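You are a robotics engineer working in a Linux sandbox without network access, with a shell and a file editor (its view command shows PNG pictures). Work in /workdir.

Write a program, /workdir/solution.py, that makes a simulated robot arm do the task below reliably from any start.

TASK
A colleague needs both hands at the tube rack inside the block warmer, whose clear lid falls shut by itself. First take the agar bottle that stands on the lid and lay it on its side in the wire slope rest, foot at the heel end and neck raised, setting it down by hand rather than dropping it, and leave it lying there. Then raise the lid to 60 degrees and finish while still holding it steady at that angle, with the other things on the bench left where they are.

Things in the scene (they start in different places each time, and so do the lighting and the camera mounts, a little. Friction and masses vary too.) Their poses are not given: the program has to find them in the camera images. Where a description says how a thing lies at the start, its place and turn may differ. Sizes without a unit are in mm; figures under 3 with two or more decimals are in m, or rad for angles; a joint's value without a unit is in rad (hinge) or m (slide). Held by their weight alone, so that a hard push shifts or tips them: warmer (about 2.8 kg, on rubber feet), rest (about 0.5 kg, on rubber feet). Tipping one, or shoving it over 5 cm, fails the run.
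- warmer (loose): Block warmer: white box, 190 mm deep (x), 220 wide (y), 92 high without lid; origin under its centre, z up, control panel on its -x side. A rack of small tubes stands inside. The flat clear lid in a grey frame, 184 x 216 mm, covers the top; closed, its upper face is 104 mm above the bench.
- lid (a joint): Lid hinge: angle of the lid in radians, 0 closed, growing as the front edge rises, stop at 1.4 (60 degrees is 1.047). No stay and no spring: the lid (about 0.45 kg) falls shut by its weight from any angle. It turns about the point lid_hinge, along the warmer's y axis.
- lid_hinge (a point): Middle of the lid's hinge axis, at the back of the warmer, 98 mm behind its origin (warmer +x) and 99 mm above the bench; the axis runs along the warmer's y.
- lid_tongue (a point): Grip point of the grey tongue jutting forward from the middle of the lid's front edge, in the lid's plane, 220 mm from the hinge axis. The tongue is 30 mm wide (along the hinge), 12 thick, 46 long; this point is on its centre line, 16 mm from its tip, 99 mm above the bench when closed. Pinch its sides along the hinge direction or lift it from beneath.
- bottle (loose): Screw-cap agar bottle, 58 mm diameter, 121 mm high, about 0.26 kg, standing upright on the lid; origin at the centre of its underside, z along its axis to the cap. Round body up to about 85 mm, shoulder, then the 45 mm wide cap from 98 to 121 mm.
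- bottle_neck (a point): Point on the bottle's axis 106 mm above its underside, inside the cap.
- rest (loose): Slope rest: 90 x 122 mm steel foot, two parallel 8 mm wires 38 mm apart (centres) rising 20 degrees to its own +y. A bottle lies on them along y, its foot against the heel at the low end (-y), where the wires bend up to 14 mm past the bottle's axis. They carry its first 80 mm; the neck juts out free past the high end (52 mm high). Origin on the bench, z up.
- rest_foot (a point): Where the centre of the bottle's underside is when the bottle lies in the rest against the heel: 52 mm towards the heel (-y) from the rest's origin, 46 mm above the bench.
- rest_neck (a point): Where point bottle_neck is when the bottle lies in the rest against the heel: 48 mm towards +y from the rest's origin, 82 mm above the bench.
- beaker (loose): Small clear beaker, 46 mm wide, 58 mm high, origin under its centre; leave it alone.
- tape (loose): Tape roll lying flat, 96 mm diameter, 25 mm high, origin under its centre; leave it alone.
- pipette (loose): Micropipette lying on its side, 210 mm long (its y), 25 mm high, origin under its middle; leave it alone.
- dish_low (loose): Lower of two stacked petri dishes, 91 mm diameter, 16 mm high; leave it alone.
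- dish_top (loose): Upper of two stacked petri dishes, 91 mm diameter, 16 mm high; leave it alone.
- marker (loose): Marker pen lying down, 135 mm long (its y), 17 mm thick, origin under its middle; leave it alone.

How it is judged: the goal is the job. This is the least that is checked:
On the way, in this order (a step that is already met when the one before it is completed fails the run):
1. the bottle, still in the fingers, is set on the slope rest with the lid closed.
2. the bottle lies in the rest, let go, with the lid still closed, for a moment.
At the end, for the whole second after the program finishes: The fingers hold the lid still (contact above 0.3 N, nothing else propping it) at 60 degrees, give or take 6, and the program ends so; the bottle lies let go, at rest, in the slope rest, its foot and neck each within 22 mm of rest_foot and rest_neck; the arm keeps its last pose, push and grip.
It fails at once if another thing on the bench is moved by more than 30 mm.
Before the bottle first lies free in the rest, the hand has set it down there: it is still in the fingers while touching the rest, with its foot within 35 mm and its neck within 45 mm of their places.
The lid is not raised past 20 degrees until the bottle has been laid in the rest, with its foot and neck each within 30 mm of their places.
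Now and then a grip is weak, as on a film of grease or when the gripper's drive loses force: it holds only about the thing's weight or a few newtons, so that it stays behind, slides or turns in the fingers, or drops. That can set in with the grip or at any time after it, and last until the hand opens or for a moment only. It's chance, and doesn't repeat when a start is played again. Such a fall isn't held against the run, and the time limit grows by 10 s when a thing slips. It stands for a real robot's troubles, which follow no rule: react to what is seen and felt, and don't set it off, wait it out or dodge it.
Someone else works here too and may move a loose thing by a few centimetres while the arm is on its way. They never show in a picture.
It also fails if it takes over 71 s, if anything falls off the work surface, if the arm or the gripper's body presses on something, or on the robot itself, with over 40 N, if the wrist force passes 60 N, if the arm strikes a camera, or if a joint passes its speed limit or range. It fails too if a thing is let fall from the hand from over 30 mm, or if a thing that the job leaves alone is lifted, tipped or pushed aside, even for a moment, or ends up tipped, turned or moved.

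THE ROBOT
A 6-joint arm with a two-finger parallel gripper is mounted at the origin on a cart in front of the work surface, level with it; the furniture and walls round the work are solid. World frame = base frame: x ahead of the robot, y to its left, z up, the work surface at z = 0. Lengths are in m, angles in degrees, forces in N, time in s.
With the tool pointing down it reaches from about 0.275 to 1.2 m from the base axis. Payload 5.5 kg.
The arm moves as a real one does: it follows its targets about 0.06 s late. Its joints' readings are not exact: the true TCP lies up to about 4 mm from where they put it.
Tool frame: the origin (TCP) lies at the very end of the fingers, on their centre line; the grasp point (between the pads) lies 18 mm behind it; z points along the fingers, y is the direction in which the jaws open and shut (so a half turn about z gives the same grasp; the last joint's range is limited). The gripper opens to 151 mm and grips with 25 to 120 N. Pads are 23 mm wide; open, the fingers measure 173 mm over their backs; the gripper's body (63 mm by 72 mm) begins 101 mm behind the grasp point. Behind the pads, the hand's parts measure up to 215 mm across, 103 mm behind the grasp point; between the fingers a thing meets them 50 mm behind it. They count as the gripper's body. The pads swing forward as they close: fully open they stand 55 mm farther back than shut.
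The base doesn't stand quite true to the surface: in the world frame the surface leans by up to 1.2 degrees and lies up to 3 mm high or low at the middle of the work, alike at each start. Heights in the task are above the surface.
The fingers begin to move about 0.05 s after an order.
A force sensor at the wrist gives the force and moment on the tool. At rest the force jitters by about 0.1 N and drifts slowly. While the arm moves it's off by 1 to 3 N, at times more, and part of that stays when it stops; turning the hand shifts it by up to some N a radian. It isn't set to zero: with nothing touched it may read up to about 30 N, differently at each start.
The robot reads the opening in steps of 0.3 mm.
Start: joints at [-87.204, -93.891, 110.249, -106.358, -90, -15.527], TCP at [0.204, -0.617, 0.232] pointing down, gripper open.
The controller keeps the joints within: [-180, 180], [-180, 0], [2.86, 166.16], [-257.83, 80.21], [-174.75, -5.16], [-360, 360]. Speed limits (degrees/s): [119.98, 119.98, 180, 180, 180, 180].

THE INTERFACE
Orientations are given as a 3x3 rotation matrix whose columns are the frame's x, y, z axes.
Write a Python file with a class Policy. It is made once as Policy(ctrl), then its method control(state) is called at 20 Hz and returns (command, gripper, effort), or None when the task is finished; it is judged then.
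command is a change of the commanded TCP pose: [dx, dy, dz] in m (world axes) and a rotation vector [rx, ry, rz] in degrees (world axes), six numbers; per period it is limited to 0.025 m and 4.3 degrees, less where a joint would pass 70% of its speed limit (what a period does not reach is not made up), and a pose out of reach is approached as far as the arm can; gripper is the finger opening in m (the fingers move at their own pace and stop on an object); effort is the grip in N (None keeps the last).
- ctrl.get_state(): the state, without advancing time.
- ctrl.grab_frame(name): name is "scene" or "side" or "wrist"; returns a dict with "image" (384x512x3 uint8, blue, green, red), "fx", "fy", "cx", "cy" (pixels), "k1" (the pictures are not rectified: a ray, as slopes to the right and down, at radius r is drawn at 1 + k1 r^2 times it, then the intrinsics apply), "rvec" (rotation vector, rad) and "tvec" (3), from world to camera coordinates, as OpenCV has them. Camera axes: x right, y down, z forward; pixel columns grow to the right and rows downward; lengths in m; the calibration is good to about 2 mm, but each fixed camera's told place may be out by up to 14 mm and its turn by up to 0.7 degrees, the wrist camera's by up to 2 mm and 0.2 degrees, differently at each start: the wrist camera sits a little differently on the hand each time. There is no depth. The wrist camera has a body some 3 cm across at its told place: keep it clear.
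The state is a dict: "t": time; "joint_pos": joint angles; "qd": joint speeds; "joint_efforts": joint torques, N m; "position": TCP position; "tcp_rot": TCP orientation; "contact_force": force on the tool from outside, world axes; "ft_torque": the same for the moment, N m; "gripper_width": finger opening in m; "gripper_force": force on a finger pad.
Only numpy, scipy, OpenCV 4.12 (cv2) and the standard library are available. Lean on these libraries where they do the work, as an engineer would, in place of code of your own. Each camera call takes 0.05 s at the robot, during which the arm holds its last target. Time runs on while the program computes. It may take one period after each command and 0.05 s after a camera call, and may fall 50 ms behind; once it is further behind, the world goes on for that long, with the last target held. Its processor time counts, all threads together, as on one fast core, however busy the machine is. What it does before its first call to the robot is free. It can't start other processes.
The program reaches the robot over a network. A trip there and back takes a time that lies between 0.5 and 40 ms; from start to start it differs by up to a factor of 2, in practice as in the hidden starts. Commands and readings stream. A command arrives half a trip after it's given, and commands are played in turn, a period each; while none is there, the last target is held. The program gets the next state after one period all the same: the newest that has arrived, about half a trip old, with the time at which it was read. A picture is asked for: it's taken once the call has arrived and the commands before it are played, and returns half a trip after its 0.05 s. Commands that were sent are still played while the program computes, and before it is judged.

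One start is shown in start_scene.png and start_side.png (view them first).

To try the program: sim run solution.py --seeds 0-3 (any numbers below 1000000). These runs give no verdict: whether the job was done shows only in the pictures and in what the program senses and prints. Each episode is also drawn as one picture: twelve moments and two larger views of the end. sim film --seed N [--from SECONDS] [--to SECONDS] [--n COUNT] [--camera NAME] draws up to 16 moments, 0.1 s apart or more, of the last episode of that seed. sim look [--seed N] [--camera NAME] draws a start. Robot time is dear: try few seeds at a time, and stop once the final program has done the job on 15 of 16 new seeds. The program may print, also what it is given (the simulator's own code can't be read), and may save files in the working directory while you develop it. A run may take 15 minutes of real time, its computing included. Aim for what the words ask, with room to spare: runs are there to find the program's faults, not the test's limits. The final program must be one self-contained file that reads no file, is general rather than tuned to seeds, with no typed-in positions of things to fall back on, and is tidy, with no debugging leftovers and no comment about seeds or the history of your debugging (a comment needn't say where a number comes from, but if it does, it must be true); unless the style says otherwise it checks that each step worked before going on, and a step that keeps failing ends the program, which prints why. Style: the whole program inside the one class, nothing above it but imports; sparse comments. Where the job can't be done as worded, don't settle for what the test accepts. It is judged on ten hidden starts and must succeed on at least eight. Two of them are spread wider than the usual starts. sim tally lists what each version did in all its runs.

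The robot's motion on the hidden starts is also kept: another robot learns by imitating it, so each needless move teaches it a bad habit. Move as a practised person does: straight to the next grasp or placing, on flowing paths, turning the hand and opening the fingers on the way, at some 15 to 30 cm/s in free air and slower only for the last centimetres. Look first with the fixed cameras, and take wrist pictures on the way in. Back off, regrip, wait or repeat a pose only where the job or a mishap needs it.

View /workdir/start_scene.png

View /workdir/start_side.png

```bash
cd /workdir; ls -la; sim --help; sim run --help; sim look --help; sim film --help; nproc; python3 -c "import cv2,scipy,numpy;print(cv2.__version__,scipy.__version__,numpy.__version__)"; pip list 2>/dev/null
```

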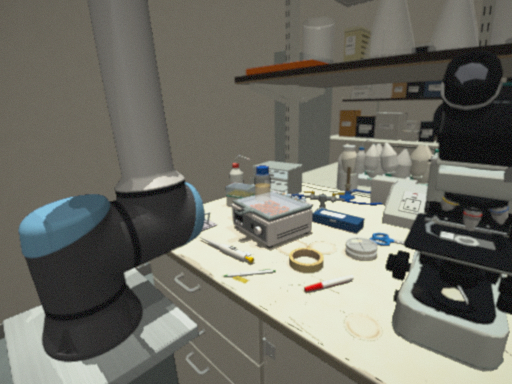

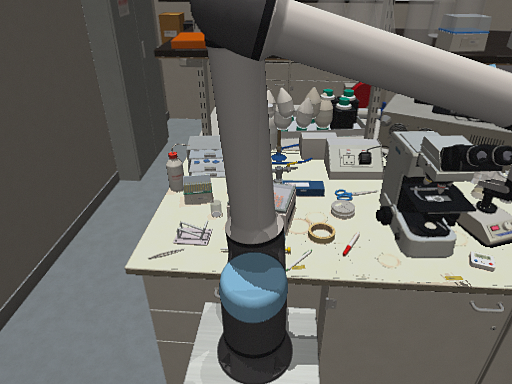

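```text
total 632
drwxr-xr-x  3 agent agent   4096 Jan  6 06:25 .
drwxr-xr-x 23 root  root    4096 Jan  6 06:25 ..
drwxr-xr-x  2 agent agent   4096 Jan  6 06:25 pics
-rw-r--r--  1 agent agent 330896 Jan  1  1970 start_scene.png
-rw-r--r--  1 agent agent 299811 Jan  1  1970 start_side.png
usage: sim [-h] {run,look,film,tally} ...

positional arguments:
  {run,look,film,tally}

options:
  -h, --help            show this help message and exit
usage: sim run [-h] [--seeds SEEDS] [--film] program

positional arguments:
  program

options:
  -h, --help     show this help message and exit
  --seeds SEEDS
  --film
usage: sim look [-h] [--seed SEED] [--camera CAMERA]

options:
  -h, --help       show this help message and exit
  --seed SEED
  --camera CAMERA
usage: sim film [-h] [--seed SEED] [--from START] [--to STOP] [--n N]
                [--camera CAMERA]

options:
  -h, --help       show this help message and exit
  --seed SEED
  --from START
  --to STOP
  --n N
  --camera CAMERA
4
4.12.0 1.16.1 2.3.5
```

```bash
cd /workdir; for s in 0 1 2 3 4 5; do for c in scene side; do sim look --seed $s --camera $c; done; done; sim look --seed 0 --camera wrist; ls -la pics; sim tally
```

```text
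picture: /workdir/pics/look_1.png
picture: /workdir/pics/look_2.png
picture: /workdir/pics/look_3.png
picture: /workdir/pics/look_4.png
picture: /workdir/pics/look_5.png
picture: /workdir/pics/look_6.png
picture: /workdir/pics/look_7.png
picture: /workdir/pics/look_8.png
picture: /workdir/pics/look_9.png
picture: /workdir/pics/look_10.png
picture: /workdir/pics/look_11.png
picture: /workdir/pics/look_12.png
picture: /workdir/pics/look_13.png
total 3848
drwxr-xr-x 2 agent agent   4096 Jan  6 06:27 .
drwxr-xr-x 3 agent agent   4096 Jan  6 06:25 ..
-rw-r--r-- 1 agent agent 318759 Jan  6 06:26 look_1.png
-rw-r--r-- 1 agent agent 292224 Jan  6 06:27 look_10.png
-rw-r--r-- 1 agent agent 333038 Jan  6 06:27 look_11.png
-rw-r--r-- 1 agent agent 299630 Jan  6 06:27 look_12.png
-rw-r--r-- 1 agent agent 188509 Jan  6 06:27 look_13.png
-rw-r--r-- 1 agent agent 288809 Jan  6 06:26 look_2.png
-rw-r--r-- 1 agent agent 325468 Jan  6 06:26 look_3.png
-rw-r--r-- 1 agent agent 291302 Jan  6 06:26 look_4.png
-rw-r--r-- 1 agent agent 325531 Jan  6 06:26 look_5.png
-rw-r--r-- 1 agent agent 294453 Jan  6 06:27 look_6.png
-rw-r--r-- 1 agent agent 326406 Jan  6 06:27 look_7.png
-rw-r--r-- 1 agent agent 294548 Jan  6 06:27 look_8.png
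-rw-r--r-- 1 agent agent 326605 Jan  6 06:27 look_9.png
no runs yet
```

```bash
cd /workdir; cat > m.py <<'E'
import cv2,numpy as np
ims=[cv2.imread(f'pics/look_{i}.png') for i in range(1,14)]
print(ims[0].shape)
a=[cv2.resize(i[130:330,130:400],None,fx=2.4,fy=2.4,interpolation=cv2.INTER_CUBIC) for i in ims[0:12:2]]
cv2.imwrite('a.png',np.vstack([np.hstack(a[:3]),np.hstack(a[3:])]))
a=[cv2.resize(i[110:310,120:390],None,fx=2.4,fy=2.4,interpolation=cv2.INTER_CUBIC) for i in ims[1:12:2]]
cv2.imwrite('b.png',np.vstack([np.hstack(a[:3]),np.hstack(a[3:])]))
E
python3 m.py
```

View /workdir/a.png

View /workdir/b.png

View /workdir/pics/look_13.png

```text
(384, 512, 3)
```

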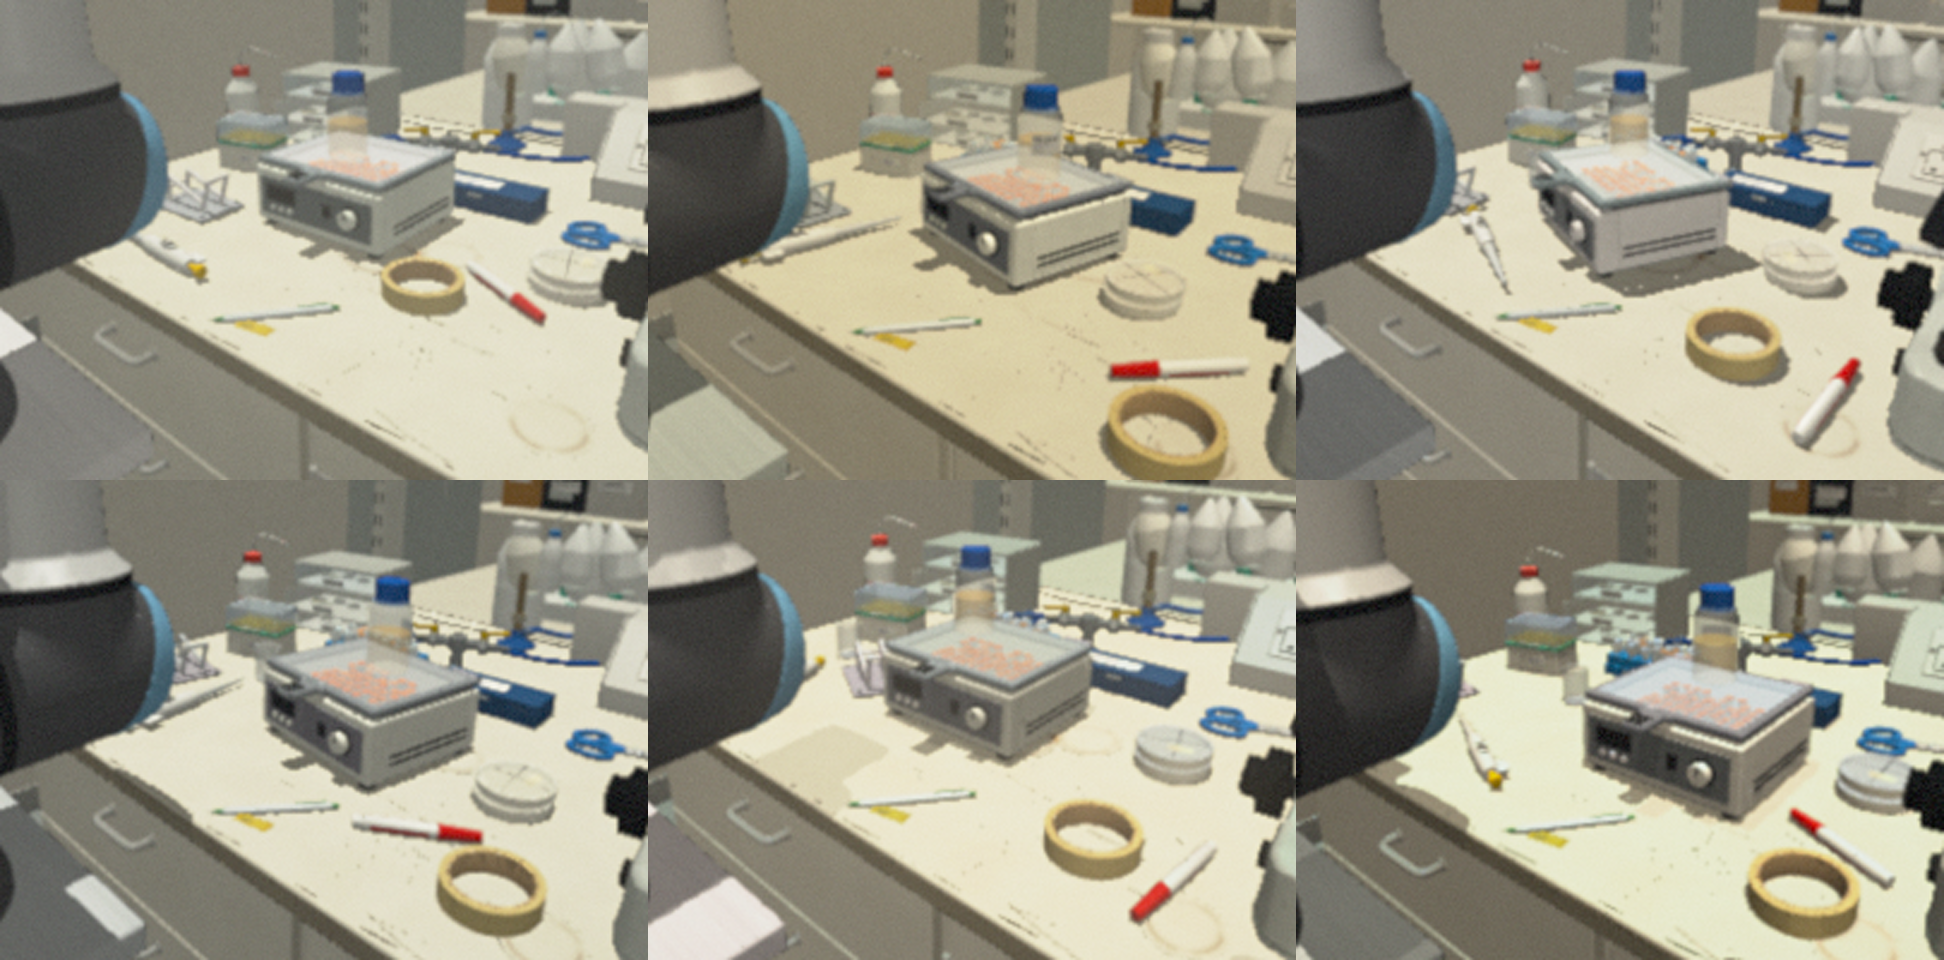

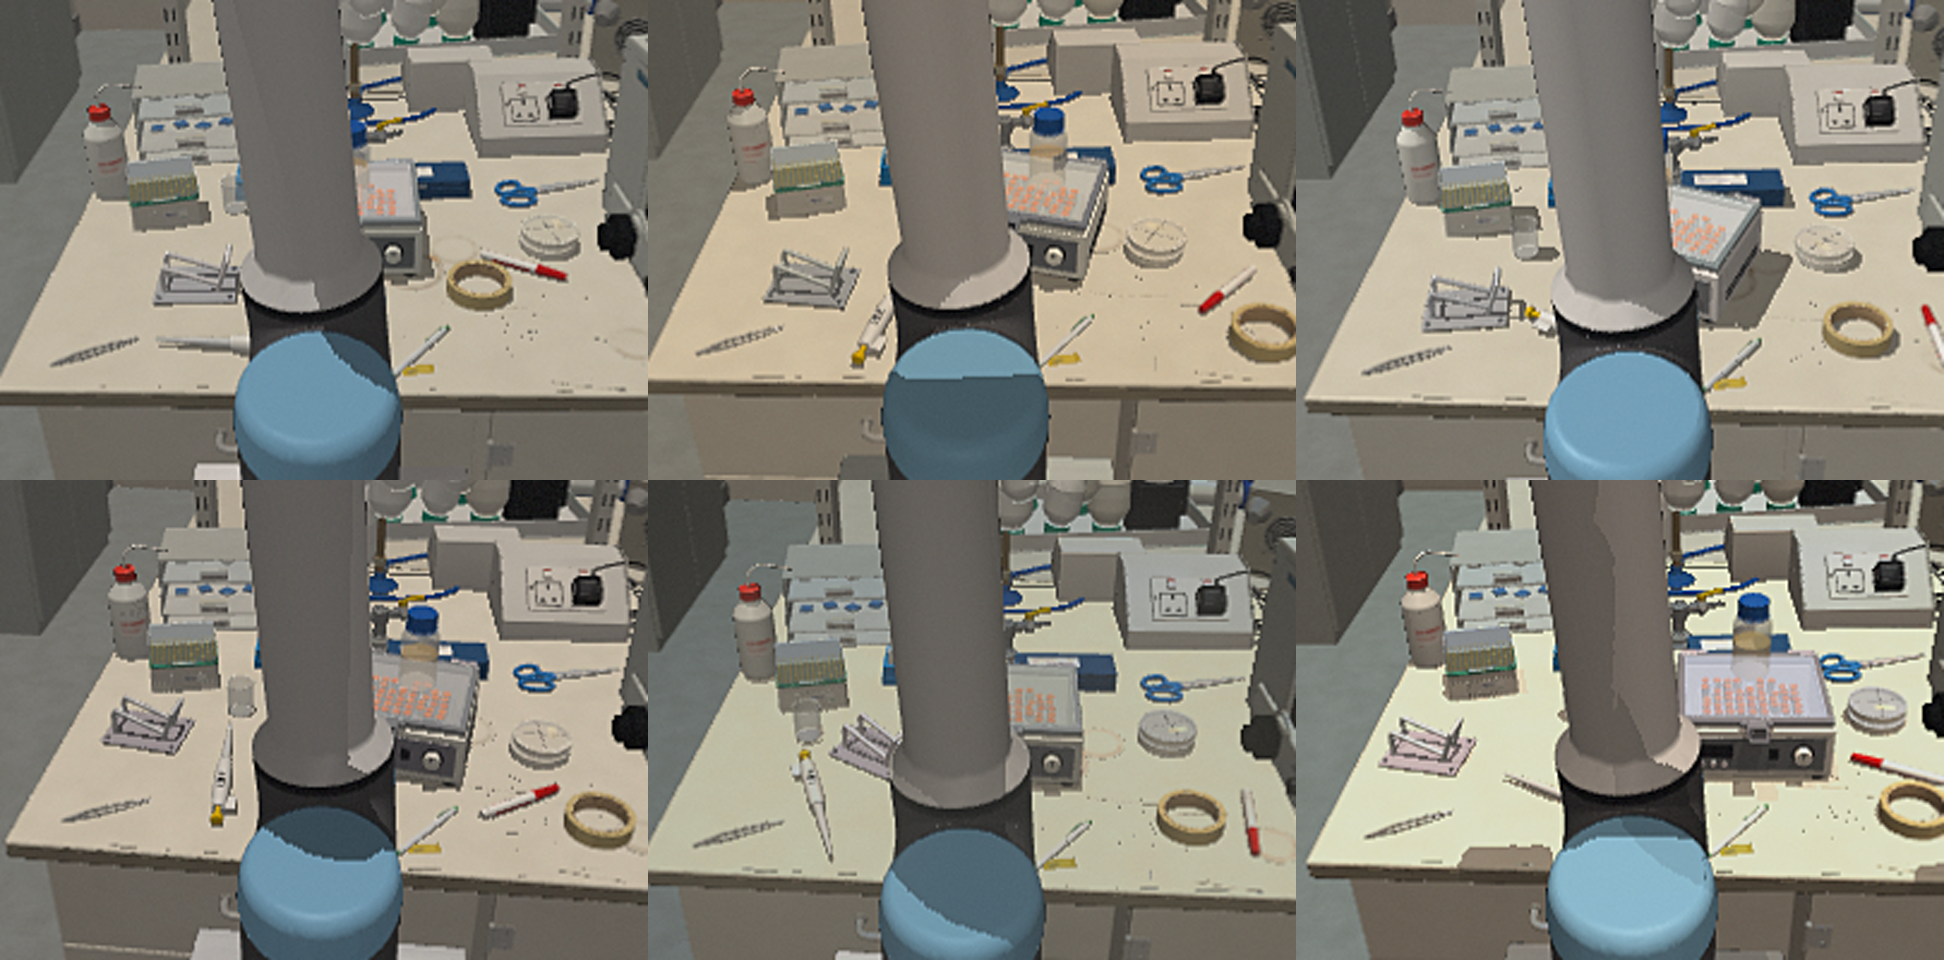

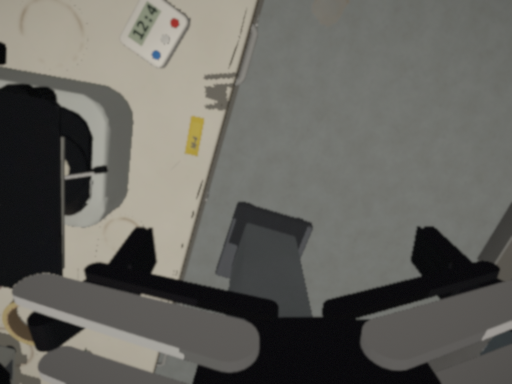

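```bash
cd /workdir; mkdir -p d; cat > p0.py <<'E'
import numpy as np, cv2, pickle
class Policy:
    def __init__(s,ctrl):
        s.c=ctrl
    def control(s,st):
        np.set_printoptions(precision=4,suppress=True)
        print(st)
        out={}
        for n in ('scene','side','wrist'):
            f=s.c.grab_frame(n); out[n]=f
            R=cv2.Rodrigues(np.array(f['rvec'],float))[0]
            print(n,{k:v for k,v in f.items() if k!='image'}); print(R.T, -R.T@np.array(f['tvec']))
        Rt=np.array(st['tcp_rot'])
        print('cam in tool',Rt.T@R.T, Rt.T@(-R.T@np.array(f['tvec'])-st['position']))
        pickle.dump((st,out),open('d/p0.pkl','wb'))
        return None
E
time sim run p0.py --seeds 0; ls d pics
```

```text
seed 0: ran (1.47 s)
  peaks (forces smoothed over 0.04 s; joint_speed as a share of its limit): {'wrist_N': 0.03, 'joint_speed': 0.0}
  printed:
    {'t': 0.0, 'joint_pos': array([ -87.2054,  -93.8913,  110.251 , -106.3577,  -90.0002,  -15.5305]), 'qd': array([ 0.1115, -0.0358, -0.1858, -0.096 , -0.1079, -0.0147]), 'joint_efforts': array([  0.2988, -39.8064, -47.2894,  -4.614 ,   0.0284,   0.0199]), 'position': array([ 0.2043, -0.617 ,  0.232 ]), 'tcp_rot': array([[ 0.3144, -0.9493, -0.    ],
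           [-0.9493, -0.3144,  0.    ],
           [-0.    , -0.    , -1.    ]]), 'contact_force': array([  6.3848,  12.4728, -20.9047]), 'ft_torque': array([ 0.424 , -0.0161,  0.1215]), 'gripper_force': 0.0, 'gripper_width': 0.15068199999999998}
    scene {'fx': 271.97379707627834, 'fy': 271.97379707627834, 'cx': 255.67012217848884, 'cy': 189.674713558609, 'k1': -0.048985193192309366, 'rvec': array([ 1.7182, -0.7958,  0.5289]), 'tvec': array([-0.3482,  0.266 ,  0.5577])}
    [[ 0.6728 -0.2417  0.6992]
     [-0.7383 -0.1581  0.6557]
     [-0.0479 -0.9574 -0.2847]] [-0.0914 -0.5807  0.3968]
    side {'fx': 382.20557863381174, 'fy': 382.20557863381174, 'cx': 261.4712731857224, 'cy': 190.279143329392, 'k1': -0.024951299371836957, 'rvec': array([ 1.6081, -1.5858,  0.8517]), 'tvec': array([-0.0108,  0.3869,  0.9515])}
    [[ 0.0287 -0.5298  0.8477]
     [-0.9992  0.0073  0.0384]
     [-0.0265 -0.8481 -0.5291]] [-0.6013 -0.0501  0.8314]
    wrist {'fx': 330.0976489581342, 'fy': 330.0976489581342, 'cx': 256.6184203867076, 'cy': 189.0197445511016, 'k1': -0.037821247117341424, 'rvec': array([-0.4831,  2.9961,  0.5472]), 'tvec': array([0.0146, 0.537 , 0.6903])}
    [[-0.9493 -0.2939 -0.1117]
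     [-0.3144  0.888   0.3354]
     [ 0.0006  0.3536 -0.9354]] [ 0.2488 -0.7039  0.4559]
    cam in tool [[-0.     -0.9354 -0.3535]
     [ 1.     -0.0002  0.0006]
     [-0.0006 -0.3535  0.9354]] [ 0.0964 -0.015  -0.2239]
1 run
d:
p0.pkl

pics:
look_1.png
look_10.png
look_11.png
look_12.png
look_13.png
look_2.png
look_3.png
look_4.png
look_5.png
look_6.png
look_7.png
look_8.png
look_9.png

real	0m13.763s
user	0m0.068s
sys	0m0.030s
```

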